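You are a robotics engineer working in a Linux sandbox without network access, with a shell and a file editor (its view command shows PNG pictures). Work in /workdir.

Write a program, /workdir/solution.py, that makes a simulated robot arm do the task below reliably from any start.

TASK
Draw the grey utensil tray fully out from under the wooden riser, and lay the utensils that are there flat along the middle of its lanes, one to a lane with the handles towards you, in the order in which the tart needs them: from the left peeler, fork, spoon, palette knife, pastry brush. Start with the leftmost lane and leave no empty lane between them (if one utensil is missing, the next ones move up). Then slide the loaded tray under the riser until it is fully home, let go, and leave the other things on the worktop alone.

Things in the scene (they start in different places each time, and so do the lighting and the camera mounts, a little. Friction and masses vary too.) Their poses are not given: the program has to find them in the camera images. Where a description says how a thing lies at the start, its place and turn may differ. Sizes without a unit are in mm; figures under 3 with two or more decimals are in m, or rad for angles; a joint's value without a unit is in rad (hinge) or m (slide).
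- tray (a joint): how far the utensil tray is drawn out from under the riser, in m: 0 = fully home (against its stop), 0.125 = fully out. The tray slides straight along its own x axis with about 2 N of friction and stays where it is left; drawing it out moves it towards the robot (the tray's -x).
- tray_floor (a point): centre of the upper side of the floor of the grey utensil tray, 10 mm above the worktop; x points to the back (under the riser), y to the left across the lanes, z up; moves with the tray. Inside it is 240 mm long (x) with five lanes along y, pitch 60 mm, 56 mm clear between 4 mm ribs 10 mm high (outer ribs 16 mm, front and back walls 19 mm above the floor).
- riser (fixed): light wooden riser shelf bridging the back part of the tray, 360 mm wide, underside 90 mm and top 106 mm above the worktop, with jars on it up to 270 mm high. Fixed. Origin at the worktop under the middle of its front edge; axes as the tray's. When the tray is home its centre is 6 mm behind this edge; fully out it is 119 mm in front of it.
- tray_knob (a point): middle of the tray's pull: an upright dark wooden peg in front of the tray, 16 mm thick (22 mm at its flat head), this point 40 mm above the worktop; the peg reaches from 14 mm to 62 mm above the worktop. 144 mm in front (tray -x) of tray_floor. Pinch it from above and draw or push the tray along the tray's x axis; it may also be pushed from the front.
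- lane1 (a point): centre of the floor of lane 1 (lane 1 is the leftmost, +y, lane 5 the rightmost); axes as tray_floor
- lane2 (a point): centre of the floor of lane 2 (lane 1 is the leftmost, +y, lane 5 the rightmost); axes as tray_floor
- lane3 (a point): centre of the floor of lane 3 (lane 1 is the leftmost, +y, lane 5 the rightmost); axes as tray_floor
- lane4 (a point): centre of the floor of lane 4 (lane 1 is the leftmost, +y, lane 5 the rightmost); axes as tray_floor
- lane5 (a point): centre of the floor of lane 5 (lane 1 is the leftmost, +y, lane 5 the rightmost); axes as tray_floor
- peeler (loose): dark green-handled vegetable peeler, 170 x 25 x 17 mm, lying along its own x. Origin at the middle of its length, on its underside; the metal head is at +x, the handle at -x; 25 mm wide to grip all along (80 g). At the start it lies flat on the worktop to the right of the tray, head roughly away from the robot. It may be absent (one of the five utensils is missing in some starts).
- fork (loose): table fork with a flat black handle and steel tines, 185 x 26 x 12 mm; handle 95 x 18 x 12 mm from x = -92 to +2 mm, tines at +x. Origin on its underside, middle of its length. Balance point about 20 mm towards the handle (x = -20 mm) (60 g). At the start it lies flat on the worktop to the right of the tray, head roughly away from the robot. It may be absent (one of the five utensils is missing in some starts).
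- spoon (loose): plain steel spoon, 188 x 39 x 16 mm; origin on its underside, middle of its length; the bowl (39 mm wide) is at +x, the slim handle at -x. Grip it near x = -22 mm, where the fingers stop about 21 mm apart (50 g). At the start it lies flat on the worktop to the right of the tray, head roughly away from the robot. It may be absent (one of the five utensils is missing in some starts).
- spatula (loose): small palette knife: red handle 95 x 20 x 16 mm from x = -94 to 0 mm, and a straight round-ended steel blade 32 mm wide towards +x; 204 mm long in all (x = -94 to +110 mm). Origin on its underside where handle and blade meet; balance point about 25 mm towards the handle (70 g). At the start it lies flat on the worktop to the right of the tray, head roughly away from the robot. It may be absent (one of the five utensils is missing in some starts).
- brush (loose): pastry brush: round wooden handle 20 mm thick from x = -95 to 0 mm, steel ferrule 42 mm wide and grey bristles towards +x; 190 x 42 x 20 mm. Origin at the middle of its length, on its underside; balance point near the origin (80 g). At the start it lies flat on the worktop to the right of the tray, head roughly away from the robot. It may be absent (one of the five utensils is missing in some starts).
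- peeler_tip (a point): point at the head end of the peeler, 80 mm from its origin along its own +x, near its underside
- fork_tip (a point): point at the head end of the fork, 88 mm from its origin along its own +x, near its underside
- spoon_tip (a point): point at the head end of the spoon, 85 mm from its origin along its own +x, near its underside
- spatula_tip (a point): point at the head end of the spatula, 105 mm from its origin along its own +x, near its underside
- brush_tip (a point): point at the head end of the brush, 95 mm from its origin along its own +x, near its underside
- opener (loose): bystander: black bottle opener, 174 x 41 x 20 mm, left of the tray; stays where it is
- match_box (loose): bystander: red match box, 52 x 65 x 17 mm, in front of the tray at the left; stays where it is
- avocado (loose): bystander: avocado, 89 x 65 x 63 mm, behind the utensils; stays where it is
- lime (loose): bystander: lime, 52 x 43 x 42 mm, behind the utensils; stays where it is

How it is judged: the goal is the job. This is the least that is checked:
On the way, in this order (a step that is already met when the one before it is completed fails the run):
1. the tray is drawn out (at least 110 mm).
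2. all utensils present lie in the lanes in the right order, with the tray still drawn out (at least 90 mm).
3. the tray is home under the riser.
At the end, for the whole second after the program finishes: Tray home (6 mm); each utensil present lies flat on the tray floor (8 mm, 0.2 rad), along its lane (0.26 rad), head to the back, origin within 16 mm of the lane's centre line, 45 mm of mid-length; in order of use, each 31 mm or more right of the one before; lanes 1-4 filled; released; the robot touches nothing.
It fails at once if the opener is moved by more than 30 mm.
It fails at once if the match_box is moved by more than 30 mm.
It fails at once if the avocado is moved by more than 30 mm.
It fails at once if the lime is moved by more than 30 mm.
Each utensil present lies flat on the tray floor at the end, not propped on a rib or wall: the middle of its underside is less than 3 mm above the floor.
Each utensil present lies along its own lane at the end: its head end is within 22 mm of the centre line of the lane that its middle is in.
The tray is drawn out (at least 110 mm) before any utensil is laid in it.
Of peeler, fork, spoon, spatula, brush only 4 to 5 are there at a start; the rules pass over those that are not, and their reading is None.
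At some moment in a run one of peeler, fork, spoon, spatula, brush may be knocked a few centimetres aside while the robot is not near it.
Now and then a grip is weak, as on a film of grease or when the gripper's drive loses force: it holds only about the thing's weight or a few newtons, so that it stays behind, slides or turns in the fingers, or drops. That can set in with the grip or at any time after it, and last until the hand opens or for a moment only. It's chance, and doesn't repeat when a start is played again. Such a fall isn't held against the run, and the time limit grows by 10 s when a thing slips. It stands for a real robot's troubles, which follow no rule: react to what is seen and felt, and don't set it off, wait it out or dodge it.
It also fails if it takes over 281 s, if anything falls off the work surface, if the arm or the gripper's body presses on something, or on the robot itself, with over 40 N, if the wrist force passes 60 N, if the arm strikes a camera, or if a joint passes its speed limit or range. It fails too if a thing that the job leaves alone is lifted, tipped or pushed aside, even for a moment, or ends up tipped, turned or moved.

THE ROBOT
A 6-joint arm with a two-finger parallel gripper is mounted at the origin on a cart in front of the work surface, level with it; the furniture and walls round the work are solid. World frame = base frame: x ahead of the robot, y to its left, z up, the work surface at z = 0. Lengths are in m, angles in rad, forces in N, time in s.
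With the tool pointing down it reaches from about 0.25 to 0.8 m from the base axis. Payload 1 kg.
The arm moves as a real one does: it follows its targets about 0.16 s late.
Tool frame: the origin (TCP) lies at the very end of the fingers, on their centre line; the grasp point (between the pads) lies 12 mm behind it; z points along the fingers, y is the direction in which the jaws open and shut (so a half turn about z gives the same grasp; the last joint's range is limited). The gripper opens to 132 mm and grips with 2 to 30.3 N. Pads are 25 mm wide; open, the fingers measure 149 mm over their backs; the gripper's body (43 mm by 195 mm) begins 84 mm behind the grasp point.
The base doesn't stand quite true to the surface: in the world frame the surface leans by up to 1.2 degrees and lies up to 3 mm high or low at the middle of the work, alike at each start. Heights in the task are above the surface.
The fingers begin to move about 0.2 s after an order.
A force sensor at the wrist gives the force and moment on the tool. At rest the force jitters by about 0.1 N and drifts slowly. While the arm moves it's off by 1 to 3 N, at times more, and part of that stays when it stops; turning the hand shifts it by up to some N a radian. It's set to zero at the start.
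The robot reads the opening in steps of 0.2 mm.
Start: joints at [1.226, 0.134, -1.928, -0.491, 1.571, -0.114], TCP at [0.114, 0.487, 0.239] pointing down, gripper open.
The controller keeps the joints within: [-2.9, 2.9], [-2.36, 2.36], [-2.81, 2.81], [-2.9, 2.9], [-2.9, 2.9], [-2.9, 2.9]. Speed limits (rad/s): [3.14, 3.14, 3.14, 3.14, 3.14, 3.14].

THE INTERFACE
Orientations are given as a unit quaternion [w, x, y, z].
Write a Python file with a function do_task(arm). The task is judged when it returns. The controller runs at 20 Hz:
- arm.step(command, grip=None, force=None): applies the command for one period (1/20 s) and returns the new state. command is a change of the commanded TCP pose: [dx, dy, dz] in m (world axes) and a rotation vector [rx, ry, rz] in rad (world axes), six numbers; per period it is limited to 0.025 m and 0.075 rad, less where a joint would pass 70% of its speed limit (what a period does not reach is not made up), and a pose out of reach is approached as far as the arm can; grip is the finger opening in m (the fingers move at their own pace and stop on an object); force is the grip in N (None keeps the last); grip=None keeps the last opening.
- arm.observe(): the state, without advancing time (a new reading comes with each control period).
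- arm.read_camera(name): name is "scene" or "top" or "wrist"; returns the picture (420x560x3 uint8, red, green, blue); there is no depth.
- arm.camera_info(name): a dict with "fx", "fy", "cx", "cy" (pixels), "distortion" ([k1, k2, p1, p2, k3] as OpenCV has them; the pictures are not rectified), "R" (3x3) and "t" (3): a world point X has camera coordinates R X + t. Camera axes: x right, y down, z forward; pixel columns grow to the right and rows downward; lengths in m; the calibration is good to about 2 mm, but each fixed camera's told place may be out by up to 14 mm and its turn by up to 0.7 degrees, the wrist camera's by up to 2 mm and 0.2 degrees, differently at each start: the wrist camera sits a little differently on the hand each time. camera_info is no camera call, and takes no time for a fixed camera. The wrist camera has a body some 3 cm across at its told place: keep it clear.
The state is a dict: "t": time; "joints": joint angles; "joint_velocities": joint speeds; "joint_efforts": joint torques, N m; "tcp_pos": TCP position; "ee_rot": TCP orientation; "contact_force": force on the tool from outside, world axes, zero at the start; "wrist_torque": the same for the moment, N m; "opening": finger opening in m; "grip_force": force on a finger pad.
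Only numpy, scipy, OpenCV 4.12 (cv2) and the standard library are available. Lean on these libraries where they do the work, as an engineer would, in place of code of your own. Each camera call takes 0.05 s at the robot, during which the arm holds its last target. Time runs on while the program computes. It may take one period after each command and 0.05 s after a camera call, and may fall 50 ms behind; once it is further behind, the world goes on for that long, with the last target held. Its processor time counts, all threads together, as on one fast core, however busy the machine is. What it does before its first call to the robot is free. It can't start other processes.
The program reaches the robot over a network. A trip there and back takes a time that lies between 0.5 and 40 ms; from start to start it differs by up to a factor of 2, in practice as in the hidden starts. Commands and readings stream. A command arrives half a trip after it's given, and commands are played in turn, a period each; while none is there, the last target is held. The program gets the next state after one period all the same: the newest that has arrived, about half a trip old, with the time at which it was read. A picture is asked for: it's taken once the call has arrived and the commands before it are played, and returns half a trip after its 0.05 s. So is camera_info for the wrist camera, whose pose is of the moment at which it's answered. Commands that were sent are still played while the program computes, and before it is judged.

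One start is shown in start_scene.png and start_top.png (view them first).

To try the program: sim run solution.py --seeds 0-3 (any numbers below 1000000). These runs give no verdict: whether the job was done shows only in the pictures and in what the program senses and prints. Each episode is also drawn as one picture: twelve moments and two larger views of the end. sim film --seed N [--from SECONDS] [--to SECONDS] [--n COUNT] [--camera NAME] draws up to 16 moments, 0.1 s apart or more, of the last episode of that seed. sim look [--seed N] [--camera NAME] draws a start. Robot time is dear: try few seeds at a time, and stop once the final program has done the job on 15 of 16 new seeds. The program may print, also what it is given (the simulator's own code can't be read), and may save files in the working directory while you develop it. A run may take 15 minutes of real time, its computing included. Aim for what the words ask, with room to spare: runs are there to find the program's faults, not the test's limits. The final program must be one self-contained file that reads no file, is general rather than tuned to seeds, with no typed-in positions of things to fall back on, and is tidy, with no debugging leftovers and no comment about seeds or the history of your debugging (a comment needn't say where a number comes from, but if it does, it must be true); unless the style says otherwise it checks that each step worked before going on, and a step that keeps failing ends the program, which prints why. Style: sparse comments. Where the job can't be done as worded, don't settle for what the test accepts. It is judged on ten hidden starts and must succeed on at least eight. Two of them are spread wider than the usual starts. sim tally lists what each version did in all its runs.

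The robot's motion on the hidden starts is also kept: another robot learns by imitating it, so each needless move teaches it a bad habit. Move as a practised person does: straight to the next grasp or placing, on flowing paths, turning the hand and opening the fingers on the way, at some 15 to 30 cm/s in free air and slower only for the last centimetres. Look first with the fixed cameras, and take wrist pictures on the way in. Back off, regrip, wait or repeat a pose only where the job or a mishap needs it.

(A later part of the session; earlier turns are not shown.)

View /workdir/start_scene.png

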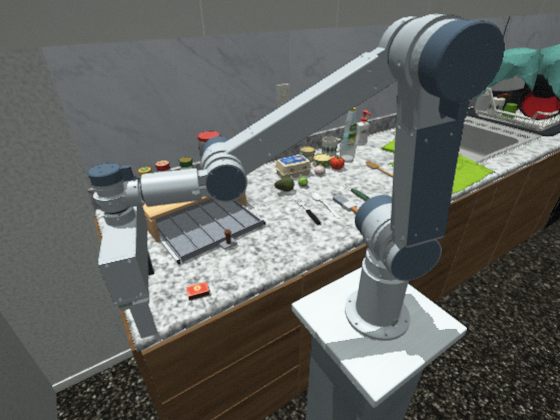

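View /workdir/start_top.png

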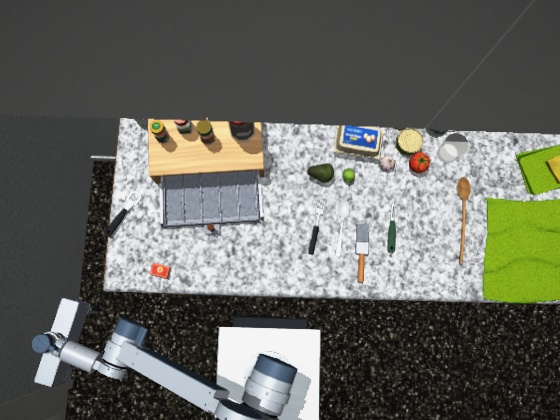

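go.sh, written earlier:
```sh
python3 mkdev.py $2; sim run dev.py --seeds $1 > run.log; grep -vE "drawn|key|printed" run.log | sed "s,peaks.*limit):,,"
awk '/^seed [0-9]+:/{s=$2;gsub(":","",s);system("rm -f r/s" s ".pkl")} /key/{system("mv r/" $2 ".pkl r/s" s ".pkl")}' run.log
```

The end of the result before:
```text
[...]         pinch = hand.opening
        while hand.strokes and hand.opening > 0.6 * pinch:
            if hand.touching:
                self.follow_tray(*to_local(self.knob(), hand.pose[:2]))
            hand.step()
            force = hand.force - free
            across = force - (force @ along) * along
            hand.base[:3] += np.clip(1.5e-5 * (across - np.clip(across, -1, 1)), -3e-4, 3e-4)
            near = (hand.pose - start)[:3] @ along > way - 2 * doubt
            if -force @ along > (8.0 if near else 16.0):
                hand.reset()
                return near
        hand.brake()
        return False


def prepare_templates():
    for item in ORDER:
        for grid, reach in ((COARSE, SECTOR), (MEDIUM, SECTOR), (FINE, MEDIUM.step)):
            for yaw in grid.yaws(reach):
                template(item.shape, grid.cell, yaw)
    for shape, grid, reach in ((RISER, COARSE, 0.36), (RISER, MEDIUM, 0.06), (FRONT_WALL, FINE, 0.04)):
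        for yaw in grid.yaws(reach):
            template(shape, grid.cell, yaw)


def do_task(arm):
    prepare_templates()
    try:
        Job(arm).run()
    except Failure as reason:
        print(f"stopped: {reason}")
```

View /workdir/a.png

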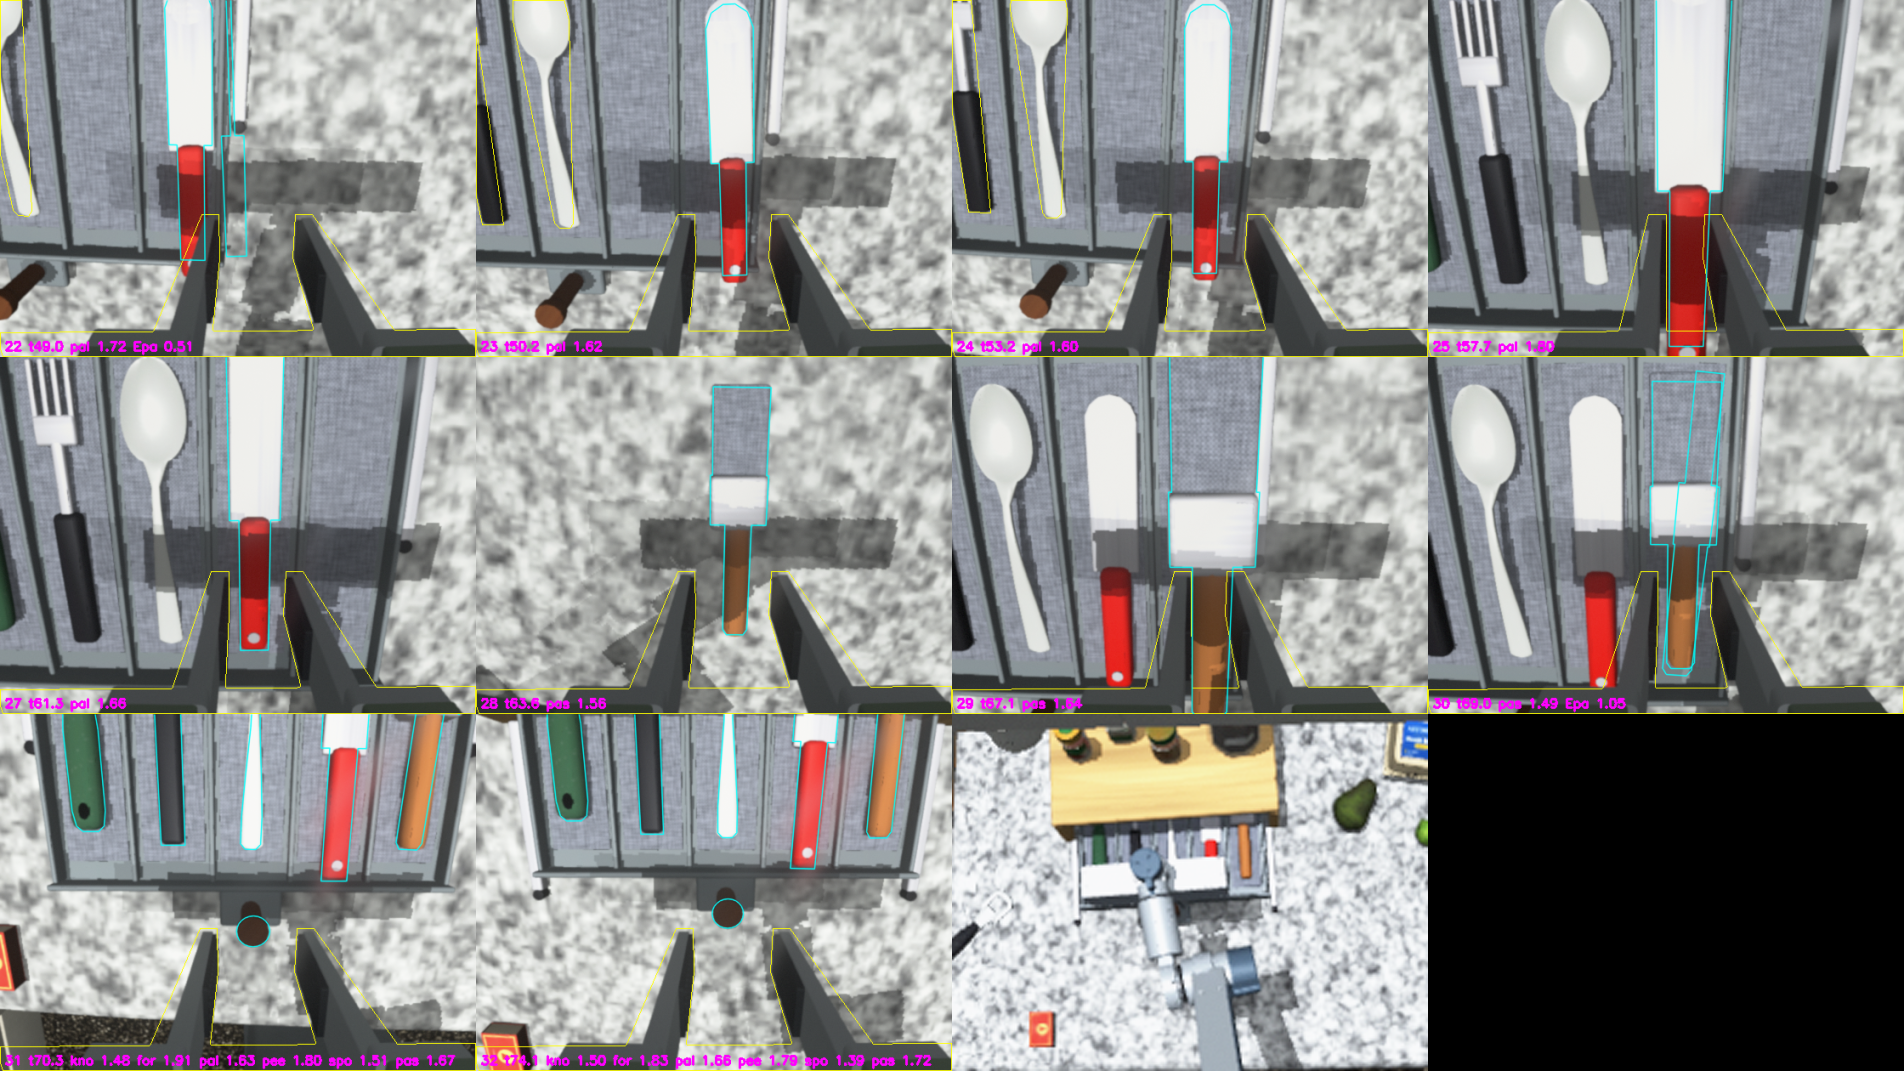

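```bash
cd /workdir && wc -l solution.py && sed -n 1,520p solution.py
```

```bash
cd /workdir && sed -n 520,1100p solution.py
```

```bash
cd /workdir && cat ed.py go.sh; sim tally | tail -30
```

```text
1072 solution.py
"""Load the utensil tray: draw it out, lay the utensils in their lanes, slide it home.

Everything is worked out in the worktop's frame (the base frame with the worktop's lean
taken out). A flat pose is (x, y, yaw) and a hand pose is (x, y, z, yaw).
"""
from dataclasses import dataclass
from functools import lru_cache, partial
from itertools import product
from typing import Callable

import cv2
import numpy as np
from scipy.spatial.transform import Rotation

cv2.setNumThreads(1)

# The worktop in the base frame, measured by touch.
TOP_ORIGIN = np.array([0.0, 0.0, -0.0068])
TOP_LEAN = Rotation.from_rotvec([0.0025, -0.0132, 0.0])

PERIOD = 0.05
PICTURE_AGE = 0.053         # of a picture, against the state that comes with it
FAST, RISE, SINK, CREEP = 0.28, 0.17, 0.15, 0.012
TURN_RATE = 1.1
LEAN = 0.68                 # past the angle at which a utensil on its edge topples
GRIP_FORCE = 12.0
FINGER, PAD = 0.0085, 0.025
TIP_GAP = 0.002             # fingertips above what a utensil lies on
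FEEL_Z, CARRY_Z, TRAVEL_Z, SEARCH_Z = 0.04, 0.08, 0.12, 0.15
EMPTY = 0.008               # the fingers shut further than this only on nothing
TRIES = 5

TRAY_TRAVEL = 0.125
TRAY_HOME = 0.006           # tray centre behind the riser's edge
TRAY_FLOOR, RIB_TOP, OUTER_RIB_TOP = 0.010, 0.020, 0.026
TRAY_HALF = np.array([0.124, 0.158])
KNOB_X, KNOB_GRIP_Z, KNOB_LOOK_Z, KNOB_OPENING = -0.144, 0.033, 0.072, 0.042
LANE_PITCH = 0.060
INNER_HALF = 0.148
RISER_HALF = 0.18
RAILS = (-0.145, 0.1, -0.172, 0.172)    # in the riser's frame


class Failure(Exception):
    pass


# ---------------------------------------------------------------- plane geometry

def wrap(angle):
    return (angle + np.pi) % (2 * np.pi) - np.pi


def bearing(pose):
    return np.arctan2(pose[1], pose[0])


def turn(yaw):
    c, s = np.cos(yaw), np.sin(yaw)
    return np.array([[c, -s], [s, c]])


def to_world(pose, points):
    return points @ turn(pose[2]).T + pose[:2]


def to_local(pose, points):
    return (points - pose[:2]) @ turn(pose[2])


def shifted(pose, x=0.0, y=0.0, yaw=0.0):
    """The flat pose that lies at (x, y, yaw) in the frame of `pose`."""
    return np.append(to_world(pose, np.array([x, y])), pose[2] + yaw)


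def relative(pose, frame):
    return np.append(to_local(frame, pose[:2]), wrap(pose[2] - frame[2]))


def above(pose, z):
    return np.array([pose[0], pose[1], z, pose[2]])


def flat(pose):
    return pose[[0, 1, 3]]


def box(x0, x1, y0, y1):
    return np.array([[x0, y0], [x1, y0], [x1, y1], [x0, y1]])


def lifted(points, z):
    return np.column_stack([points, np.full(len(points), z)])


def border(polygon, spacing=0.005):
    return np.vstack([np.linspace(a, b, int(np.linalg.norm(b - a) / spacing) + 1, endpoint=False)
                      for a, b in zip(polygon, np.roll(polygon, -1, 0))])


def gap(polygon, others, spacing=0.005):
    """Least distance from a polygon's border to any of the others, negative inside them."""
    points = (1000 * border(polygon, spacing)).tolist()
    contours = [(1000 * other).astype(np.float32) for other in others]
    return min((-cv2.pointPolygonTest(c, p, True) / 1000 for c in contours for p in points), default=1.0)


# ---------------------------------------------------------------- what things look like

def ramp(value, low, high):
    return np.clip((value - low) / (high - low), 0, 1)


def coloured(hue, spread, saturation):
    def likeness(hsv, cell):
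        off = np.abs((hsv[..., 0] - hue + 180) % 360 - 180)
        return ramp(off, spread + 6, spread) * ramp(hsv[..., 1], 0.5 * saturation, saturation)
    return likeness


def window(cell):
    return int(0.03 / cell) * 2 + 1


def contrast(hsv, cell):
    """Brightness as a share of that of the ground round about."""
    return (hsv[..., 2] + 1) / (cv2.medianBlur(hsv[..., 2].astype(np.uint8), window(cell)) + np.float32(1))


def black(hsv, cell):
    tint = hsv[..., 1] * hsv[..., 2] / (hsv[..., 2] + 20)
    return ramp(contrast(hsv, cell), 0.8, 0.5) * ramp(tint, 0.3, 0.17)


def steel(hsv, cell):
    """Colourless, brighter than the flecked ground round about, and smoother along the grid's x."""
    size = (window(cell),) * 2
    lift = contrast(hsv, cell) - 1
    bright = np.clip(0.5 * lift / (cv2.blur(np.clip(lift, 0, 0.3), size) + 0.002), -2, 1)
    shade = np.log(hsv[..., 2] + 15)
    trend = cv2.GaussianBlur(shade, (int(0.012 / cell) * 2 + 1, 1), 0.004 / cell)
    rough = cv2.blur(np.abs(shade - trend), (3, 1))
    smooth = np.clip(1 - rough / (0.8 * cv2.blur(np.minimum(rough, 0.12), size) + 1e-5), -0.3, 1)
    return (0.3 * bright + 0.9 * smooth) * ramp(hsv[..., 1], 0.3, 0.2)


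def any_colour(hsv, cell):
    return np.zeros_like(hsv[..., 2])


def outline(profile):
    """A symmetric polygon in m from (x, half width) pairs in mm."""
    side = np.array(profile, float) / 1000
    return np.vstack([side, side[::-1] * [1, -1]])


@dataclass(frozen=True, eq=False)
class Shape:
    outline: np.ndarray
    painted: np.ndarray     # the part that has the telling colour
    colour: Callable
    height: float           # of the outline above what the thing lies on
    sure: float = 0.9       # a match that scores this much is believed
    depth: float = np.inf   # beyond this x the thing is not compared


@dataclass(frozen=True, eq=False)
class Utensil:
    name: str
    grip_x: float
    width: float            # between the fingers
    shape: Shape
    edgewise: Shape = None  # how it looks when it stands on its edge


def handled(handle, head, colour, height):
    return Shape(outline(handle + head), outline(handle), colour, height)


def plain(polygon, *args, **options):
    return Shape(polygon, polygon, *args, **options)


GREEN, RED, WOOD = coloured(132, 28, 0.15), coloured(0, 9, 0.35), coloured(27, 9, 0.3)
PEELER = Utensil(
    "peeler", -0.015, 0.025,
    handled([(-85, 6), (-81, 10.5), (-70, 12.5), (-15, 12.5), (5, 10.5), (23, 7.5)],
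            [(23, 6), (79, 5.5), (86, 2)], GREEN, 0.009),
    handled([(-85, 5), (-80, 8), (0, 8), (23, 5)], [(23, 2), (86, 2)], GREEN, 0.014))
FORK = Utensil(
    "fork", -0.020, 0.018,
    handled([(-92, 9), (2, 9)], [(2, 3.5), (45, 3.5), (45, 13), (93, 13)], black, 0.008),
    handled([(-92, 6), (2, 6)], [(2, 2), (93, 2)], black, 0.014))
SPOON = Utensil(
    "spoon", -0.022, 0.027,
    plain(outline([(-94, 4), (-90, 7.5), (-70, 7.5), (-40, 5.5), (-10, 3.2), (15, 2.5), (28, 3), (33, 6),
                   (38, 13), (47, 18), (58, 19.5), (72, 17.5), (85, 11.5), (93, 3)]), steel, 0.009))
SPATULA = Utensil(
    "palette knife", -0.025, 0.020,
    handled([(-94, 10), (2, 10)], [(2, 16), (95, 16), (105, 12), (110, 4)], RED, 0.008),
    handled([(-94, 8), (2, 8)], [(2, 1.5), (110, 1.5)], RED, 0.016))
BRUSH = Utensil(
    "pastry brush", -0.019, 0.020,
    handled([(-95, 7), (-90, 10), (0, 10)], [(0, 21), (37, 21), (37, 19.5), (96, 19.5)], WOOD, 0.011),
    handled([(-95, 7), (-90, 10), (0, 10)], [(0, 11), (37, 11), (37, 7.5), (96, 7.5)], WOOD, 0.022))
ORDER = (PEELER, FORK, SPOON, SPATULA, BRUSH)

KNOB = plain(np.array([turn(a) @ [0.011, 0] for a in np.linspace(0, 2 * np.pi, 24, endpoint=False)]),
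             coloured(18, 16, 0.22), 0.062, sure=0.8)
RISER = plain(outline([(0, 180), (60, 180)]), coloured(42, 17, 0.25), 0.106, depth=0.04)
FRONT_WALL = plain(outline([(-124, 150), (-120, 150)]), any_colour, 0.028, sure=0.3)


# ---------------------------------------------------------------- finding them in a picture

def edge_field(image, faint=0.02):
    """Edge direction as (cos, sin) of the doubled angle, fading out for faint edges."""
    gx = cv2.Scharr(image, -1, 1, 0, scale=1 / 32)
    gy = cv2.Scharr(image, -1, 0, 1, scale=1 / 32)
    norm = gx * gx + gy * gy + faint * faint
    return (gx * gx - gy * gy) / norm, 2 * gx * gy / norm


@lru_cache(maxsize=None)
def template(shape, cell, yaw):
    """Weights for the colour and edge maps, and the index of their first cell from the origin."""
    fine = 4
    points = shape.outline @ turn(yaw).T
    first = np.floor((points.min(0) - 0.009) / cell).astype(int)
    size = np.ceil((points.max(0) + 0.009) / cell).astype(int) - first + 1

    def fill(polygon):
        canvas = np.zeros(size[::-1] * fine, np.uint8)
        corners = (polygon @ turn(yaw).T / cell - first + 0.5) * fine - 0.5
        return cv2.fillPoly(canvas, [np.round(corners * 16).astype(np.int32)], 1, shift=4)

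    def shrink(canvas):
        return cv2.resize(canvas.astype(np.float32), tuple(size), interpolation=cv2.INTER_AREA)

    body, paint = fill(shape.outline), fill(shape.painted)
    near = cv2.distanceTransform(1 - paint, cv2.DIST_L2, 3) * cell / fine < 0.008
    used = (((np.indices(size).T + first) * cell @ turn(yaw))[..., 0] < shape.depth).astype(np.float32)
    inside, around = used * shrink(paint), used * shrink((near | (body > 0)) & (paint == 0))
    colour = inside / inside.sum() - around / around.sum()
    soft = cv2.GaussianBlur(shrink(body), (0, 0), 0.4)
    gx, gy = used * cv2.Scharr(soft, -1, 1, 0), used * cv2.Scharr(soft, -1, 0, 1)
    total = (gx * gx + gy * gy).sum()
    return cv2.merge([colour, (gx * gx - gy * gy) / total, 2 * gx * gy / total]), first


def summit(scores):
    """Index of the highest score, and the same refined between cells by a parabola per axis."""
    best = np.unravel_index(scores.argmax(), scores.shape)
    exact = np.array(best, float)
    for axis, i in enumerate(best):
        if 0 < i < scores.shape[axis] - 1:
            before, at, after = scores[best[:axis] + (slice(i - 1, i + 2),) + best[axis + 1:]]
            exact[axis] += 0.5 * (after - before) / (2 * at - before - after + 1e-9)
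    return best, exact


@dataclass(frozen=True)
class Grid:
    cell: float
    step: float

    def yaws(self, reach):
        count = round(reach / self.step)
        return [round(i * self.step, 4) for i in range(-count, count + 1)]


COARSE, MEDIUM, FINE = Grid(0.003, 0.06), Grid(0.002, 0.03), Grid(0.001, 0.01)
SECTOR = 0.78               # most yaw that one match covers to either side


class View:
    """A picture together with the camera's pose in the worktop's frame."""

    def __init__(self, image, lens, rotation, position, grids):
        self.image, self.lens, self.rotation, self.position = image, lens, rotation, position
        self.grids = grids
        self.usable = np.full(image.shape[:2], 255, np.uint8)

    def project(self, x, y, z):
        r, lens = self.rotation.tolist(), self.lens
        x, y, z = (v - float(p) for v, p in zip((x, y, z), self.position))
        u, v, depth = (r[0][i] * x + r[1][i] * y + r[2][i] * z for i in range(3))
        u, v = u / depth, v / depth
        bulge = 1 + float(lens["distortion"][0]) * np.minimum(u * u + v * v, 2)
        return lens["fx"] * u * bulge + lens["cx"], lens["fy"] * v * bulge + lens["cy"]

    def hide(self, *points):
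        """Leave the convex hull of some 3D points out of all matching."""
        pixels = np.column_stack(self.project(*np.vstack(points).T)).astype(np.int32)
        cv2.fillConvexPoly(self.usable, cv2.convexHull(pixels), 0)

    def rectify(self, frame, first, size, z, cell):
        """The level plane at height z on a grid laid out in `frame`, and which cells are seen."""
        a = (cell * (first[0] + np.arange(size[0]))).astype(np.float32)[None]
        b = (cell * (first[1] + np.arange(size[1]))).astype(np.float32)[:, None]
        x, y, c, s = map(float, (frame[0], frame[1], np.cos(frame[2]), np.sin(frame[2])))
        u, v = (m.astype(np.float32) for m in self.project(x + c * a - s * b, y + s * a + c * b, float(z)))
        patch = cv2.remap(self.image, u, v, cv2.INTER_LINEAR, borderMode=cv2.BORDER_REPLICATE)
        seen = cv2.erode(cv2.remap(self.usable, u, v, cv2.INTER_NEAREST), np.ones((3, 3)))
        return patch.astype(np.float32), seen > 0

    def match(self, shape, guess, reach, grid, floor=0.0):
        """Best (pose, score) of a shape within `reach` (x, y, yaw) of `guess`; a perfect score is 2."""
        cell, yaws = grid.cell, grid.yaws(reach[2])
        weights, starts = zip(*(template(shape, cell, yaw) for yaw in yaws))
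        span = np.ceil(np.array(reach[:2]) / cell).astype(int)
        first = np.min(starts, axis=0)
        starts = starts - first
        ends = starts + [w.shape[1::-1] for w in weights] + 2 * span
        patch, seen = self.rectify(guess, first - span, ends.max(0), floor + shape.height, cell)
        colour = shape.colour(cv2.cvtColor(patch, cv2.COLOR_RGB2HSV), cell)
        edges = edge_field(np.log(cv2.cvtColor(patch, cv2.COLOR_RGB2GRAY) + 15))
        maps = cv2.merge([layer * seen for layer in (colour, *edges)])
        scores = np.array([cv2.matchTemplate(maps[a[1]:b[1], a[0]:b[0]], w, cv2.TM_CCORR)
                           for w, a, b in zip(weights, starts, ends)])
        (k, row, column), exact = summit(scores)
        pose = shifted(guess, *((exact[:0:-1] - span) * cell), yaws[0] + exact[0] * grid.step)
        weight = np.maximum(weights[k][..., 0], 0) + np.hypot(weights[k][..., 1], weights[k][..., 2])
        under = seen[starts[k][1] + row:, starts[k][0] + column:][:weight.shape[0], :weight.shape[1]]
        return pose, float(scores[k, row, column] / max(weight[under].sum() / weight.sum(), 0.5))

    def best(self, shape, guess, reach, floor=0.0):
        """Like match, from rough to exact; a wide reach in yaw is searched sector by sector."""
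        rough, exact = self.grids
        count = int(np.ceil(reach[2] / SECTOR / 2 - 0.5))
        pose, _ = max((self.match(shape, shifted(guess, yaw=2 * SECTOR * i),
                                  (reach[0], reach[1], min(reach[2], SECTOR)), rough, floor)
                       for i in range(-count, count + 1)), key=lambda found: found[1])
        return self.match(shape, pose, (1.5 * rough.cell, 1.5 * rough.cell, min(reach[2], rough.step)), exact, floor)

    def find(self, shape, guess, reach, floor=0.0):
        """The pose of a shape near `guess`, or None if it isn't seen there."""
        pose, score = self.best(shape, guess, reach, floor)
        return pose if score > shape.sure else None

    def recognise(self, item, guess, reach, floor):
        """A utensil's (pose, score, whether it stands on its edge)."""
        pose, score = self.best(item.shape, guess, reach, floor)
        if item.edgewise and score < 1.5:
            edge_pose, edge_score = self.best(item.edgewise, pose, (0.015, 0.012, 0.12), floor)
            if edge_score > max(score - 0.08, 1.1):
                return edge_pose, edge_score, True
        return pose, score, False

    def is_bare(self, pose, half):
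        """Whether a rectangle shows nothing but worktop: no colour and no large dark patch."""
        count = np.ceil(np.array(half) / COARSE.cell).astype(int)
        patch, seen = self.rectify(pose, -count, 2 * count, 0.0, COARSE.cell)
        hsv = cv2.cvtColor(cv2.blur(patch, (3, 3)), cv2.COLOR_RGB2HSV)
        return seen.all() and hsv[..., 1].max() < 0.25 and hsv[..., 2].min() > 0.3 * np.median(hsv[..., 2])


def camera_pose(info):
    lean = TOP_LEAN.as_matrix()
    return lean.T @ info["R"].T, lean.T @ (-info["R"].T @ info["t"] - TOP_ORIGIN)


# ---------------------------------------------------------------- moving the hand

def tool_frame(state):
    """Rotation and position of the tool in the worktop's frame."""
    rotation = Rotation.from_quat(state["ee_rot"], scalar_first=True)
    return (TOP_LEAN.inv() * rotation).as_matrix(), TOP_LEAN.inv().apply(state["tcp_pos"] - TOP_ORIGIN)


def hand_pose(rotation, position):
    return np.append(position, np.arctan2(rotation[1, 0], rotation[0, 0]))


@dataclass
class Stroke:
    """A straight move that speeds up over `ease` s and starts to slow down after `run` s."""
    change: np.ndarray
    start: float
    run: float
    ease: float

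    @property
    def slows(self):
        return self.start + self.run

    @property
    def end(self):
        return self.slows + self.ease

    def done_by(self, time):
        def covered(t):
            early = min(max(t, 0), self.ease)
            return early / 2 - self.ease / (2 * np.pi) * np.sin(np.pi * early / self.ease) + max(t - self.ease, 0)
        t = time - self.start
        return self.change * (covered(t) - covered(t - self.run)) / self.run


class Hand:
    """Plays strokes that overlap in time, so that the corners between them are rounded."""

    def __init__(self, arm):
        self.arm = arm
        self.state = arm.observe()
        self.clock = self.roll = 0.0
        self.order = None
        self.reset()
        self.resync()
        self.lens = arm.camera_info("wrist")
        (camera, lens_at), (tool, tcp) = camera_pose(self.lens), tool_frame(arm.observe())
        self.lens_turn, self.lens_at = tool.T @ camera, tool.T @ (lens_at - tcp)

    @property
    def pose(self):
        return hand_pose(*tool_frame(self.state))

    @property
    def force(self):
        return self.state["contact_force"]

    @property
    def opening(self):
        return self.state["opening"]

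    @property
    def touching(self):
        return self.opening > EMPTY and self.state["grip_force"] > 0.1

    @property
    def target(self):
        return self.base + sum(stroke.done_by(self.clock) for stroke in self.strokes)

    @property
    def goal(self):
        return self.base + sum(stroke.change for stroke in self.strokes)

    @property
    def end(self):
        return max((stroke.end for stroke in self.strokes), default=self.clock)

    def resync(self):
        self.sent = self.state["tcp_pos"], Rotation.from_quat(self.state["ee_rot"], scalar_first=True)

    def reset(self):
        """Drop all strokes and stay where the hand really is, which lets off any push."""
        self.base, self.strokes = self.pose, []

    def brake(self):
        self.base, self.strokes = self.target, []

    def move(self, goal, speed, ease=0.35, start=None):
        """Queue a stroke to `goal`; by default it sets in as the one before starts to slow down."""
        change = goal - self.goal
        change[3] = wrap(goal[3] - bearing(goal)) + bearing(goal) - self.goal[3]
        run = max(np.linalg.norm(change[:3]) / speed, abs(change[3]) / TURN_RATE, 0.02)
        if run < ease:
            run = ease = np.sqrt(run * ease)
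        if start is None:
            start = self.strokes[-1].slows if self.strokes else self.clock
        self.strokes.append(Stroke(change, max(start, self.clock), run, ease))
        return self.strokes[-1]

    def move_z(self, z, speed, **timing):
        return self.move(above(flat(self.goal), z), speed, **timing)

    def grip(self, opening):
        self.order = float(opening)

    def step(self):
        self.clock += PERIOD
        target = self.target
        position = TOP_LEAN.apply(target[:3]) + TOP_ORIGIN
        rotation = TOP_LEAN * Rotation.from_euler("ZX", [target[3], np.pi + self.roll])
        command = np.append(position - self.sent[0], (rotation * self.sent[1].inv()).as_rotvec())
        self.sent = position, rotation
        self.state = self.arm.step(command, grip=self.order, force=GRIP_FORCE)
        self.base = self.base + sum(s.change for s in self.strokes if s.end <= self.clock)
        self.strokes = [s for s in self.strokes if s.end > self.clock]

    def play(self, until=None, stop=lambda: False):
        """Play on to the given time or to the last stroke's end; True if `stop` cut that short."""
        until = self.end if until is None else until
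        while self.clock < until - PERIOD / 2:
            self.step()
            if stop():
                return True
        return False

    def wait(self, seconds, stop=lambda: False):
        return self.play(self.clock + seconds, stop)

    def lower(self, limit, until=None, stop=lambda: False):
        """Play the queued descent, and stop short if the hand is pushed up; True if it was."""
        level = self.force[2]

        def pushed():
            return self.force[2] - level > limit

        if self.play(until or self.end + PERIOD, lambda: pushed() or stop()) and pushed():
            self.reset()
            self.base[2] += 0.0005
            return True
        return False

    def lean(self, roll):
        """Roll the hand about its fingertips, its top to the right, while the strokes play on."""
        for self.roll in self.roll + (roll - self.roll) * np.sin(np.linspace(0, np.pi / 2, 18)) ** 2:
            self.step()

    def close(self):
        """Shut the fingers and return the opening at which they stop."""
        self.grip(0.0)
        self.wait(0.25)
        for _ in range(20):
            before = self.opening
            self.step()
            if abs(self.opening - before) < 0.0005:
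                break
        return self.opening
```

```text

    def look(self):
        """A wrist picture with the gripper itself masked out, and the hand's pose at that moment."""
        before = self.arm.observe()
        image = self.arm.read_camera("wrist")
        self.state = self.arm.observe()
        share = min(PICTURE_AGE / max(self.state["t"] - before["t"], PERIOD), 1.0)
        tool, tcp = (share * a + (1 - share) * b for a, b in zip(tool_frame(before), tool_frame(self.state)))
        view = View(image, self.lens, tool @ self.lens_turn, tcp + tool @ self.lens_at, (MEDIUM, FINE))
        inner = self.opening / 2
        for side in (-1, 1):
            tip = lifted(box(-0.013, 0.013, side * inner, side * (inner + 0.009)), 0.0)
            root = lifted(box(-0.015, 0.015, side * inner, side * (inner + 0.013)), -0.09)
            view.hide(np.vstack([tip, root]) @ tool.T + tcp)
        view.hide(lifted(box(-0.021, 0.021, -0.07, 0.07), -0.094) @ tool.T + tcp)
        return view, hand_pose(tool, tcp)


# ---------------------------------------------------------------- the job

class Job:
    def __init__(self, arm):
        self.arm = arm
        self.hand = Hand(arm)
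        self.top_lens = arm.camera_info("top")
        self.top_error = np.zeros(3)
        self.registered = False
        self.poses = {}         # of the utensils that are there
        self.laid = set()
        self.riser = self.tray = self.first_view = None

    def run(self):
        self.survey()
        for item in sorted(filter(self.blocks_tray, self.poses), key=lambda u: self.poses[u][1]):
            self.transfer(item, self.free_spot)
        self.align_tray(self.come_over(self.knob(), KNOB_OPENING, KNOB_LOOK_Z))
        self.slide_tray(TRAY_TRAVEL)
        for _ in range(TRIES):
            for item in ORDER:
                if item in self.poses and item not in self.laid:
                    self.transfer(item, self.lane_pose)
                    self.laid.add(item)
            if self.check_lanes(self.come_to_knob()):
                if self.check_lanes(self.slide_tray(0.0)):
                    return
                self.come_to_knob()
                self.slide_tray(TRAY_TRAVEL)
        raise Failure("the utensils don't stay in their lanes")

    # ---- what is where

    def overhead(self):
        """A picture from the top camera, with the arm masked out."""
        image = self.arm.read_camera("top")
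        rotation, position = camera_pose(self.top_lens)
        view = View(image, self.top_lens, rotation, position + self.top_error, (COARSE, MEDIUM))
        hand = self.hand.pose
        wrist = to_world(flat(hand), box(-0.06, 0.06, -0.06, 0.06))
        view.hide(lifted(box(-0.1, 0.1, -0.1, 0.1), 0.5), lifted(wrist, hand[2] + 0.3))
        view.hide(lifted(to_world(flat(hand), box(-0.025, 0.025, -0.1, 0.1)), hand[2] + 0.14))
        return view

    def survey(self):
        view = self.first_view = self.overhead()
        self.riser = view.find(RISER, np.array([0.62, 0.18, 0.0]), (0.16, 0.22, 0.36))
        if self.riser is None:
            raise Failure("the riser isn't to be seen")
        knob = view.find(KNOB, shifted(self.riser, KNOB_X - 0.05), (0.08, 0.015, 0))
        if knob is None:
            raise Failure("the tray's knob isn't to be seen")
        self.tray = shifted(knob, -KNOB_X)
        view.hide(lifted(to_world(self.tray, box(-0.13, 0.2, -0.168, 0.168)), 0.02))
        found = {item: self.scan_worktop(view, item) for item in ORDER if item is not SPOON}
        # The clearest go first, so that none is taken for another as well.
        for item in [*sorted(found, key=lambda u: -found[u][1]), SPOON]:
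            self.hide_others(view, item)
            if item is SPOON:
                pose, score = self.scan_worktop(view, item)
                there = score > item.shape.sure or len(self.poses) < len(ORDER) - 1
            else:
                pose, score = view.best(item.shape, found[item][0], (0.003, 0.003, 0.06))
                there = score > item.shape.sure + 0.15
            if there:
                self.poses[item] = pose
        if len(self.poses) < len(ORDER) - 1:
            raise Failure("fewer than four utensils are to be seen")

    def scan_worktop(self, view, item):
        """Search all of the worktop within reach to the right of the tray's middle."""
        left, right = self.tray[1] - 0.03, -0.6
        middle = np.array([0.48, (left + right) / 2, 0.0])
        return view.best(item.shape, middle, (0.18, (left - right) / 2, SECTOR))

    def register(self, seen, expected):
        """Take the top camera's offset out of all that it has placed, given one wrist sighting."""
        error = np.append((seen - expected)[:2], 0.0)
        self.top_error += error
        self.first_view.position += error
        self.riser, self.tray = self.riser + error, self.tray + error
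        self.poses = {item: pose + error for item, pose in self.poses.items()}
        self.registered = True

    def refresh(self, but=None):
        """Follow the utensils on the worktop from above, in case one was knocked."""
        waiting = [item for item in self.poses if item not in self.laid and item is not but]
        if not waiting:
            return
        view = self.overhead()
        clear = view.usable.copy()
        for item in sorted(waiting, key=lambda u: u is SPOON):
            view.usable = clear.copy()
            pose = self.hide_others(view, item).find(item.shape, self.poses[item], (0.05, 0.05, 0.48))
            if pose is not None:
                self.poses[item] = pose

    def hide_others(self, view, item):
        for other in self.poses.keys() - {item}:
            view.hide(lifted(self.footprint(other), self.floor_at(self.poses[other]) + other.shape.height))
        return view

    def search(self, item):
        """Look for a utensil that isn't where it was expected, first close by and then from above."""
        hand = self.hand
        hand.grip(0.13)
        hand.move_z(SEARCH_Z, RISE)
        hand.play()
        view, here = hand.look()
        self.hide_others(view, item)
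        pose, score, _ = view.recognise(item, flat(here), (0.13, 0.17, SECTOR), TRAY_FLOOR)
        if score < 1.3:
            pose, score, _ = view.recognise(item, flat(here), (0.13, 0.17, np.pi), TRAY_FLOOR)
        for step_aside in (False, True):
            if score > item.shape.sure + 0.1:
                break
            if step_aside:
                hand.move(above(shifted(self.riser, -0.25, 0.25), SEARCH_Z), FAST)
                hand.play(hand.end + 0.2)
            view = self.hide_others(self.overhead(), item)
            pose, score = max(view.recognise(item, self.poses[item], (0.18, 0.18, np.pi), TRAY_FLOOR)[:2],
                              self.scan_worktop(view, item), (pose, score), key=lambda found: found[1])
        if score < item.shape.sure:
            raise Failure(f"the {item.name} can't be found")
        return pose

    def footprint(self, item):
        return to_world(self.poses[item], item.shape.outline)

    def tray_at(self, drawn):
        return shifted(self.riser, TRAY_HOME - drawn)

    def tray_footprint(self):
        return to_world(self.tray, box(-TRAY_HALF[0], 0.3, -TRAY_HALF[1], TRAY_HALF[1]))

    def tray_sweep(self):
        return to_world(self.tray_at(TRAY_TRAVEL), box(-TRAY_HALF[0], 0.3, -TRAY_HALF[1], TRAY_HALF[1]))

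    def floor_at(self, pose):
        return TRAY_FLOOR if (np.abs(to_local(self.tray, pose[:2])) < TRAY_HALF).all() else 0.0

    def blocks_tray(self, item):
        grip = shifted(self.poses[item], item.grip_x)
        parts = self.footprint(item), self.jaws(grip, item.width + 0.012)
        return min(gap(part, [self.tray_sweep()]) for part in parts) < 0.005

    def free_spot(self, item):
        """The nearest bare place on the worktop where a utensil can wait for its turn."""
        taken = [self.tray_sweep(), *(self.footprint(u) for u in self.poses if u is not item)]
        view, here, half = self.first_view, self.poses[item], (0.115, 0.036)
        area = box(-half[0], half[0], -half[1], half[1])
        spots = [np.array([x, y, self.tray[2]]) for x, y in
                 product(np.arange(0.36, 0.56, 0.03), np.arange(-0.55, self.tray[1], 0.015))]
        for spot in sorted(spots, key=lambda s: np.linalg.norm(s[:2] - here[:2])):
            clear = all(gap(other, [to_world(spot, area)], 0.04) > 0 for other in taken)
            if clear and gap(to_world(spot, area), taken, 0.04) > 0 and view.is_bare(spot, half):
                return spot
        raise Failure(f"there is no room to put the {item.name} out of the tray's way")

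    def lane_pose(self, item):
        lane = [u for u in ORDER if u in self.poses].index(item)
        x = item.shape.outline[:, 0]
        return shifted(self.tray, -(x.min() + x.max()) / 2, (2 - lane) * LANE_PITCH)

    def lies_well(self, item, target):
        """Whether a utensil lies along the middle of its lane, clear of ribs and walls."""
        pose = self.poses[item]
        ends = to_local(target, to_world(pose, np.array([[-0.09, 0.0], [0.09, 0.0]])))
        widest = np.abs(to_local(target, self.footprint(item))[:, 1]).max()
        return abs(relative(pose, target)[0]) < 0.015 and np.abs(ends[:, 1]).max() < 0.009 and widest < 0.0285

    # ---- handling utensils

    @staticmethod
    def jaws(grip, opening):
        """The ground that the open fingers stand on and sweep as they shut."""
        return to_world(grip, box(-PAD / 2, PAD / 2, -opening / 2 - FINGER, opening / 2 + FINGER))

    def plan_grip(self, item):
        """(x along the utensil, opening, room left) of the grip nearest its balance point that fits."""
        pose = self.poses[item]
        things = [self.footprint(u) for u in self.poses
                  if u is not item and np.linalg.norm(self.poses[u][:2] - pose[:2]) < 0.2]
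        if self.floor_at(shifted(pose, item.grip_x)):
            things += [to_world(self.tray, box(-TRAY_HALF[0], TRAY_HALF[0], y - 0.002, y + 0.002))
                       for y in LANE_PITCH * np.arange(-2.5, 3)]
        else:
            things += [self.tray_footprint(), to_world(self.riser, box(*RAILS))]
        riser = to_world(self.riser, box(0, 0.2, -RISER_HALF, RISER_HALF))
        options = []
        for back, slack in product((0, 0.012, 0.024, 0.036, 0.048), (0.018, 0.012, 0.008)):
            grip, opening = shifted(pose, item.grip_x - back), item.width + slack
            jaws, body = self.jaws(grip, opening), to_world(grip, box(-0.022, 0.022, -0.098, 0.098))
            if gap(body, [riser], 0.02) > 0.008 and gap(jaws, [to_world(self.knob(), KNOB.outline)]) > 0.005:
                options.append((item.grip_x - back, opening, gap(jaws, things, 0.003)))
                if options[-1][2] > 0.005:
                    break
        if not options:
            raise Failure(f"the {item.name} lies too near the riser or the knob for the gripper")
        return max(options, key=lambda option: max(option[2], 0) + 0.06 * option[0] + 0.01 * option[1])

    def come_over(self, pose, opening, look_z):
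        """Arc over to a point above `pose`, and take a wrist picture on the way down to `look_z`."""
        hand = self.hand
        hand.grip(opening)
        if not self.registered:
            look_z += 0.04
        start = hand.clock
        if hand.goal[2] < TRAVEL_Z - 0.01:
            start = hand.move_z(TRAVEL_Z, RISE, start=start).start
        start += max(0.06 - hand.target[2], 0) / RISE * 1.5
        across = hand.move(above(pose, max(TRAVEL_Z, look_z + 0.05)), FAST, ease=0.55, start=start)
        down = hand.move_z(look_z, SINK, start=across.slows + 0.1)
        hand.play(max(across.end, down.slows) + 0.05)
        return hand.look()[0]

    def home_in(self, pose, z):
        """Carry on down to `pose`, with the correction sideways done before the last 3 cm."""
        hand = self.hand
        aside = hand.move(above(pose, hand.goal[2]), SINK, start=hand.clock)
        hand.move_z(z, 0.12, start=aside.end - 0.25 - max(hand.goal[2] - z - 0.03, 0) / 0.12)

    def feel_down(self, pose, z):
        """Creep down to `z`, or as far as nothing is in the way."""
        self.home_in(pose, FEEL_Z)
        self.hand.move_z(z, CREEP, ease=0.2, start=self.hand.end - 0.15)
        self.hand.lower(4.0)

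    def sight(self, item):
        """Bring the hand over a utensil and fix its pose with the wrist camera; True if it is on edge."""
        for _ in range(TRIES):
            expected = self.poses[item]
            if abs(wrap(expected[2] - bearing(expected))) > 2.8:
                raise Failure(f"the {item.name} has spun round further than the wrist can turn")
            grip_x, opening, _ = self.plan_grip(item)
            floor = self.floor_at(expected)
            grip = shifted(expected, grip_x)
            look_z = KNOB_LOOK_Z if np.linalg.norm((grip - self.knob())[:2]) < 0.06 else floor + 0.045
            view = self.come_over(grip, max(opening, 0.04), look_z)
            if self.registered:
                self.hide_others(view, item)
            pose, score, on_edge = view.recognise(item, expected, (0.018, 0.018, 0.12), floor)
            if score < 1.25:
                wider = view.recognise(item, expected, (0.06, 0.08, SECTOR), floor)
                if wider[1] > score + 0.05:
                    pose, score, on_edge = wider
            if score < item.shape.sure:
                self.poses[item] = self.search(item)
                continue
            if not self.registered:
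                self.register(pose, expected)
            self.poses[item] = pose
            off = relative(pose, expected)
            if np.hypot(*off[:2]) < (0.012 if on_edge else 0.035) and abs(off[2]) < 0.3:
                return on_edge
        raise Failure(f"the wrist camera can't get a fix on the {item.name}")

    def at_outer_rib(self, polygon):
        return np.abs(to_local(self.tray, polygon)[:, 1]).max() > INNER_HALF

    def is_cornered(self, item):
        """Whether a utensil lies in an outer lane with no room for a finger beside the tall rib."""
        grip_x, opening, _ = self.plan_grip(item)
        grip = shifted(self.poses[item], grip_x)
        axis = to_world(self.poses[item], np.array([[-0.09, 0.0], [0.09, 0.0]]))
        lanes = np.round(to_local(self.tray, axis)[:, 1] / LANE_PITCH)
        in_lane = self.floor_at(grip) and lanes[0] == lanes[1] and not self.at_outer_rib(axis)
        return in_lane and self.at_outer_rib(self.jaws(grip, opening))

    def draw_clear(self, item):
        """Press lightly on a cornered utensil and draw it to the middle of the lane that it is in."""
        hand = self.hand
        spot = shifted(self.poses[item], item.grip_x)
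        y = relative(spot, self.tray)[1]
        way = LANE_PITCH * round(y / LANE_PITCH) - y
        spot = shifted(spot, 0.0, 0.003 * np.sign(way))
        free = hand.force[2]

        def pressing():
            push = hand.force[2] - free
            hand.base[2] += np.clip(1.5e-5 * (push - 5), -1e-4, 3e-4)
            return push > 3

        hand.grip(0.0)
        self.feel_down(spot, TRAY_FLOOR + 0.008)
        hand.base[2] -= 0.001
        hand.wait(0.2)
        hand.wait(1.5, pressing)
        hand.move(above(shifted(spot, 0.0, way), hand.goal[2]), 0.025, ease=0.2)
        hand.play(hand.end + 0.2, lambda: pressing() and abs(hand.force[1]) > 15)
        hand.brake()
        hand.play(hand.move_z(TRAVEL_Z, RISE).slows)
        self.poses[item] = shifted(self.poses[item], 0.0, way)

    def pick(self, item, on_edge, misses):
        """Take hold of a sighted utensil; returns the grip's x along it and whether it was felt for."""
        hand = self.hand
        grip_x, opening, room = self.plan_grip(item)
        grip = shifted(self.poses[item], grip_x)
        floor = self.floor_at(grip)
        by_feel = room < 0.004 or floor > 0 or on_edge
        hand.grip(opening)
        if floor and (room < 0.001 or misses % 2):
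            # A rib is in the fingers' way, so they take what stands out above it.
            rib = OUTER_RIB_TOP if self.at_outer_rib(self.jaws(grip, opening)) else RIB_TOP
            self.feel_down(grip, rib + 0.0005 * (misses - 1))
        elif by_feel:
            self.feel_down(grip, floor + (0.007 if on_edge else TIP_GAP))
        else:
            self.home_in(grip, floor + TIP_GAP)
            hand.lower(7.0)
        held = EMPTY < hand.close() < item.width + 0.0035
        return grip_x if held else None, by_feel

    def has_lost(self, item, grip_x):
        """Whether the hand is empty; until it is, this keeps the utensil's pose up to date."""
        hand = self.hand
        if hand.opening < EMPTY:
            hand.brake()
            return True
        if hand.touching:
            self.poses[item] = shifted(flat(hand.pose), -grip_x)
        return False

    def carry(self, item, grip_x, target, lost):
        """Take the held utensil to just above `target`; True if it touches down early."""
        hand = self.hand
        floor = self.floor_at(target)
        start = hand.move_z(CARRY_Z, RISE, ease=0.45).start + 0.33
        offset = relative(self.poses[item], self.tray)
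        if floor and offset[0] > 0.003 and offset[1] < -TRAY_HALF[1]:
            # Keep the head clear of the riser's front corner.
            corner = shifted(self.tray, grip_x - 0.012, max(offset[1], -RISER_HALF - 0.07))
            start = hand.move(above(corner, CARRY_Z), FAST, ease=0.5, start=start).slows
        across = hand.move(above(shifted(target, grip_x), CARRY_Z), FAST, ease=0.5, start=start)
        down = hand.move_z(floor + 0.03, SINK, start=max(across.slows, start + 0.3) + 0.05)
        return not hand.play(down.start, lost) and hand.lower(7.0, down.slows + 0.15, lost)

    def set_down(self, item, grip_x, target, by_feel, lost):
        hand = self.hand
        in_hand = self.sight_in_hand(item, grip_x)
        place = shifted(target, grip_x) if in_hand is None else shifted(target, *in_hand)
        aside = hand.move(above(place, hand.goal[2]), SINK, start=hand.clock)
        speed = CREEP if by_feel or in_hand is None else 0.05
        hand.move_z(self.floor_at(target) + TIP_GAP + 0.0005, speed, ease=0.3, start=aside.end - 0.25)
        hand.lower(7.0, stop=lost)

    def lay_over(self, item, grip_x, target):
        """Topple a utensil that is held on edge: to the right, as a fall on the way left rolls it left."""
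        hand = self.hand
        spot = shifted(target, grip_x, 0.8 * item.shape.outline[:, 1].max())
        hand.move(above(spot, hand.goal[2]), SINK)
        hand.lean(LEAN)
        hand.wait(0.2)
        hand.move_z(self.floor_at(target) + 0.013, CREEP, ease=0.2)
        hand.lower(3.0)
        hand.grip(hand.opening + 0.008)
        hand.wait(0.4)
        out = hand.move(above(shifted(spot, 0.0, -0.06 * np.sin(LEAN)), hand.goal[2] + 0.06 * np.cos(LEAN)), 0.07)
        hand.play(out.slows)
        hand.move_z(TRAVEL_Z, RISE)
        hand.lean(0.0)
        self.poses[item] = target

    def sight_in_hand(self, item, grip_x):
        """Where the hand now is on the held utensil, as (x, y, yaw); None if it doesn't hang level."""
        view, here = self.hand.look()
        expected, floor = shifted(flat(here), -grip_x), here[2] - TIP_GAP
        # The pads square up a straight handle; only the tapering spoon can sit askew.
        askew = item is SPOON
        pose, score = view.best(item.shape, expected, (0.04, 0.004, 0.15 * askew), floor)
        if score < item.shape.sure:
            return None
        if score < view.match(item.shape, expected, (0.002, 0.002, 0.01), FINE, floor)[1] + 0.1:
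            return grip_x, 0.0, 0.0
        x, _, yaw = relative(flat(here), pose)
        return x, 0.0, yaw

    def let_go(self, opening, but=None):
        """Open the fingers, using the moment for a look from above, and start upwards."""
        hand = self.hand
        held = hand.opening
        hand.grip(opening)
        hand.step()
        self.refresh(but)
        hand.wait(1.0, lambda: hand.opening > min(held + 0.003, opening - 0.002))
        return hand.move_z(TRAVEL_Z, RISE)

    def transfer(self, item, destination):
        """Move a utensil to the pose that `destination` gives for it, and see that it lies there."""
        misses = 0
        for _ in range(2 * TRIES):
            on_edge = self.sight(item)
            target = destination(item)
            if not on_edge and self.lies_well(item, target):
                return
            if self.is_cornered(item) and not on_edge:
                self.draw_clear(item)
                continue
            grip_x, by_feel = self.pick(item, on_edge, misses)
            if grip_x is None:
                print(f"missed the {item.name}")
                misses += 1
                self.let_go(max(self.hand.opening + 0.006, item.width + 0.01), item)
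            elif self.deliver(item, grip_x, target, by_feel, on_edge):
                return
        raise Failure(f"the {item.name} can't be laid down properly")

    def deliver(self, item, grip_x, target, by_feel, on_edge):
        """Carry the held utensil to `target` and let go; True if it is then seen to lie well."""
        hand, lost = self.hand, partial(self.has_lost, item, grip_x)
        by_feel |= self.carry(item, grip_x, target, lost)
        if on_edge and not lost():
            print(f"the {item.name} stood on its edge")
            self.lay_over(item, grip_x, target)
            return False
        if not lost():
            self.set_down(item, grip_x, target, by_feel, lost)
        if lost():
            print(f"lost hold of the {item.name}")
            return False
        hand.play(self.let_go(hand.opening + 0.01, item).start + 0.6)
        pose, score, on_edge = hand.look()[0].recognise(item, target, (0.024, 0.015, 0.15), self.floor_at(target))
        self.poses[item] = pose
        if score > item.shape.sure and not on_edge and self.lies_well(item, target):
            return True
        print(f"the {item.name} doesn't lie right")
        return False

    def check_lanes(self, view):
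        """Whether every handle is still on the line where it was laid."""
        for item in list(self.laid):
            _, score = view.match(item.shape, self.poses[item], (0.03, 0.004, 0.03), MEDIUM, TRAY_FLOOR)
            if score < 0.85:
                print(f"the {item.name} has left its lane")
                self.laid.remove(item)
        return len(self.laid) == len(self.poses)

    # ---- handling the tray

    def knob(self):
        return shifted(self.tray, KNOB_X)

    def sight_knob(self, view, reach):
        knob = view.find(KNOB, self.knob(), reach)
        if knob is None:
            raise Failure("the wrist camera doesn't see the tray's knob")
        return knob

    def follow_tray(self, x, y=0.0):
        """Move the tray's pose along its own axes, and with it all that lies in it."""
        moved = shifted(self.tray, x, y)
        for item in self.laid:
            self.poses[item] = self.poses[item] + moved - self.tray
        self.tray = moved

    def align_tray(self, view):
        """Fix the poses of tray and riser from the first close look at knob and front wall."""
        knob = self.sight_knob(view, (0.045, 0.045, 0))
        self.register(knob, self.knob())
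        drawn = TRAY_HOME - relative(self.tray, self.riser)[0]
        wall, score = view.match(FRONT_WALL, self.tray, (0.004, 0, 0.04), FINE)
        if score > FRONT_WALL.sure:
            self.tray = shifted(np.append(knob[:2], wall[2]), -KNOB_X)
        self.riser = shifted(self.tray, drawn - TRAY_HOME)

    def come_to_knob(self):
        view = self.come_over(self.knob(), KNOB_OPENING, KNOB_LOOK_Z)
        self.follow_tray(relative(self.sight_knob(view, (TRAY_TRAVEL, 0.01, 0)), self.knob())[0])
        return view

    def slide_tray(self, drawn):
        """Pinch the sighted knob and run the tray against a stop; returns the picture that confirms it."""
        hand = self.hand
        for _ in range(TRIES):
            self.home_in(self.knob(), KNOB_GRIP_Z)
            hand.lower(7.0)
            free = hand.force
            stopped = hand.close() > EMPTY and self.run_to_stop(drawn, free)
            up = self.let_go(KNOB_OPENING)
            if stopped:
                hand.play(up.start + 0.5 if drawn else up.end + 0.15)
                view, _ = hand.look()
                x, y, _ = relative(self.sight_knob(view, (0.03, 0.01, 0)), self.knob())
                self.follow_tray(x)
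                # Sideways the pinch is the truth; what the camera sees otherwise is its mount's error.
                hand.lens_at[1] += np.clip(y, -0.003, 0.003)
                if abs(relative(self.tray, self.tray_at(drawn))[0]) < (0.012 if drawn else 0.004):
                    self.riser = shifted(self.tray, drawn - TRAY_HOME)
                    return view
            print("the tray didn't reach its stop")
            self.come_to_knob()
        raise Failure("the tray won't run to its stop")

    def run_to_stop(self, drawn, free):
        """Slide the pinched tray, yielding to its rails; True once the stop is felt."""
        hand = self.hand
        along = np.append(turn(self.tray[2])[:, 0], 0) * (-1 if drawn else 1)
        way = (self.tray_at(drawn) - self.tray) @ along
        doubt = 0.007 if drawn else 0.004
        start = hand.goal
        swift = hand.move(start + np.append(along * max(way - doubt, 0), 0), 0.18)
        hand.move(start + np.append(along * (way + doubt + 0.009), 0), 0.025, ease=0.2, start=swift.end - 0.2)
        pinch = hand.opening
        while hand.strokes and hand.opening > 0.6 * pinch:
            if hand.touching:
                self.follow_tray(*to_local(self.knob(), hand.pose[:2]))
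            hand.step()
            force = hand.force - free
            across = force - (force @ along) * along
            hand.base[:3] += np.clip(1.5e-5 * (across - np.clip(across, -1, 1)), -3e-4, 3e-4)
            near = (hand.pose - start)[:3] @ along > way - 2 * doubt
            if -force @ along > (8.0 if near else 16.0):
                hand.reset()
                return near
        hand.brake()
        return False


def prepare_templates():
    for item in ORDER:
        for grid, reach in ((COARSE, SECTOR), (MEDIUM, SECTOR), (FINE, MEDIUM.step)):
            for yaw in grid.yaws(reach):
                template(item.shape, grid.cell, yaw)
    for shape, grid, reach in ((RISER, COARSE, 0.36), (RISER, MEDIUM, 0.06), (FRONT_WALL, FINE, 0.04)):
        for yaw in grid.yaws(reach):
            template(shape, grid.cell, yaw)


def do_task(arm):
    prepare_templates()
    try:
        Job(arm).run()
    except Failure as reason:
        print(f"stopped: {reason}")
```

```text
s=open('solution.py').read()
def rep(a,b):
    global s
    assert s.count(a)==1,(s.count(a),a)
    s=s.replace(a,b)
def between(a,b,new):
    global s
    i=s.index(a);j=s.index(b,i)
    s=s[:i]+new+s[j:]
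def save(): open('solution.py','w').write(s)
python3 mkdev.py $2; sim run dev.py --seeds $1 > run.log; grep -vE "drawn|key|printed" run.log | sed "s,peaks.*limit):,,"
awk '/^seed [0-9]+:/{s=$2;gsub(":","",s);system("rm -f r/s" s ".pkl")} /key/{system("mv r/" $2 ".pkl r/s" s ".pkl")}' run.log
versions 1-7: 93 runs
version 8, dev.py: 8 runs, on seeds 30-37; peak wrist force 26 N, highest fall 0 mm, largest shift of a thing to be left alone 0 mm
version 9, dev.py: 2 runs, on seeds 31-32; peak wrist force 28 N, highest fall 0 mm, largest shift of a thing to be left alone 0 mm
version 10, dev.py: 4 runs, on seeds 40-43; peak wrist force 27 N, highest fall 57 mm, largest shift of a thing to be left alone 0 mm
version 11, dev.py: 6 runs, on seeds 44-49; peak wrist force 31 N, highest fall 50 mm, largest shift of a thing to be left alone 0 mm
version 12, dev.py: 2 runs, on seeds 50,53; peak wrist force 26 N, highest fall 7 mm, largest shift of a thing to be left alone 0 mm
version 13, dev.py: 2 runs, on seeds 48-49; peak wrist force 69 N, highest fall 50 mm, largest shift of a thing to be left alone 0 mm
version 14, dev.py: 1 runs, on seeds 50; peak wrist force 23 N, highest fall 3 mm, largest shift of a thing to be left alone 0 mm
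version 15, dev.py: 2 runs, on seeds 48-49; peak wrist force 22 N, highest fall 58 mm, largest shift of a thing to be left alone 0 mm
version 16, dev.py: 2 runs, on seeds 47,49; peak wrist force 23 N, highest fall 51 mm, largest shift of a thing to be left alone 0 mm
version 17, dev.py: 1 runs, on seeds 12; peak wrist force 25 N, highest fall 0 mm, largest shift of a thing to be left alone 13 mm
version 18, dev.py: 6 runs, on seeds 60-65; peak wrist force 25 N, highest fall 48 mm, largest shift of a thing to be left alone 0 mm
version 19, dev.py: 4 runs, on seeds 61-62,64-65; peak wrist force 26 N, highest fall 50 mm, largest shift of a thing to be left alone 0 mm
The program as it stands hasn't run.
```

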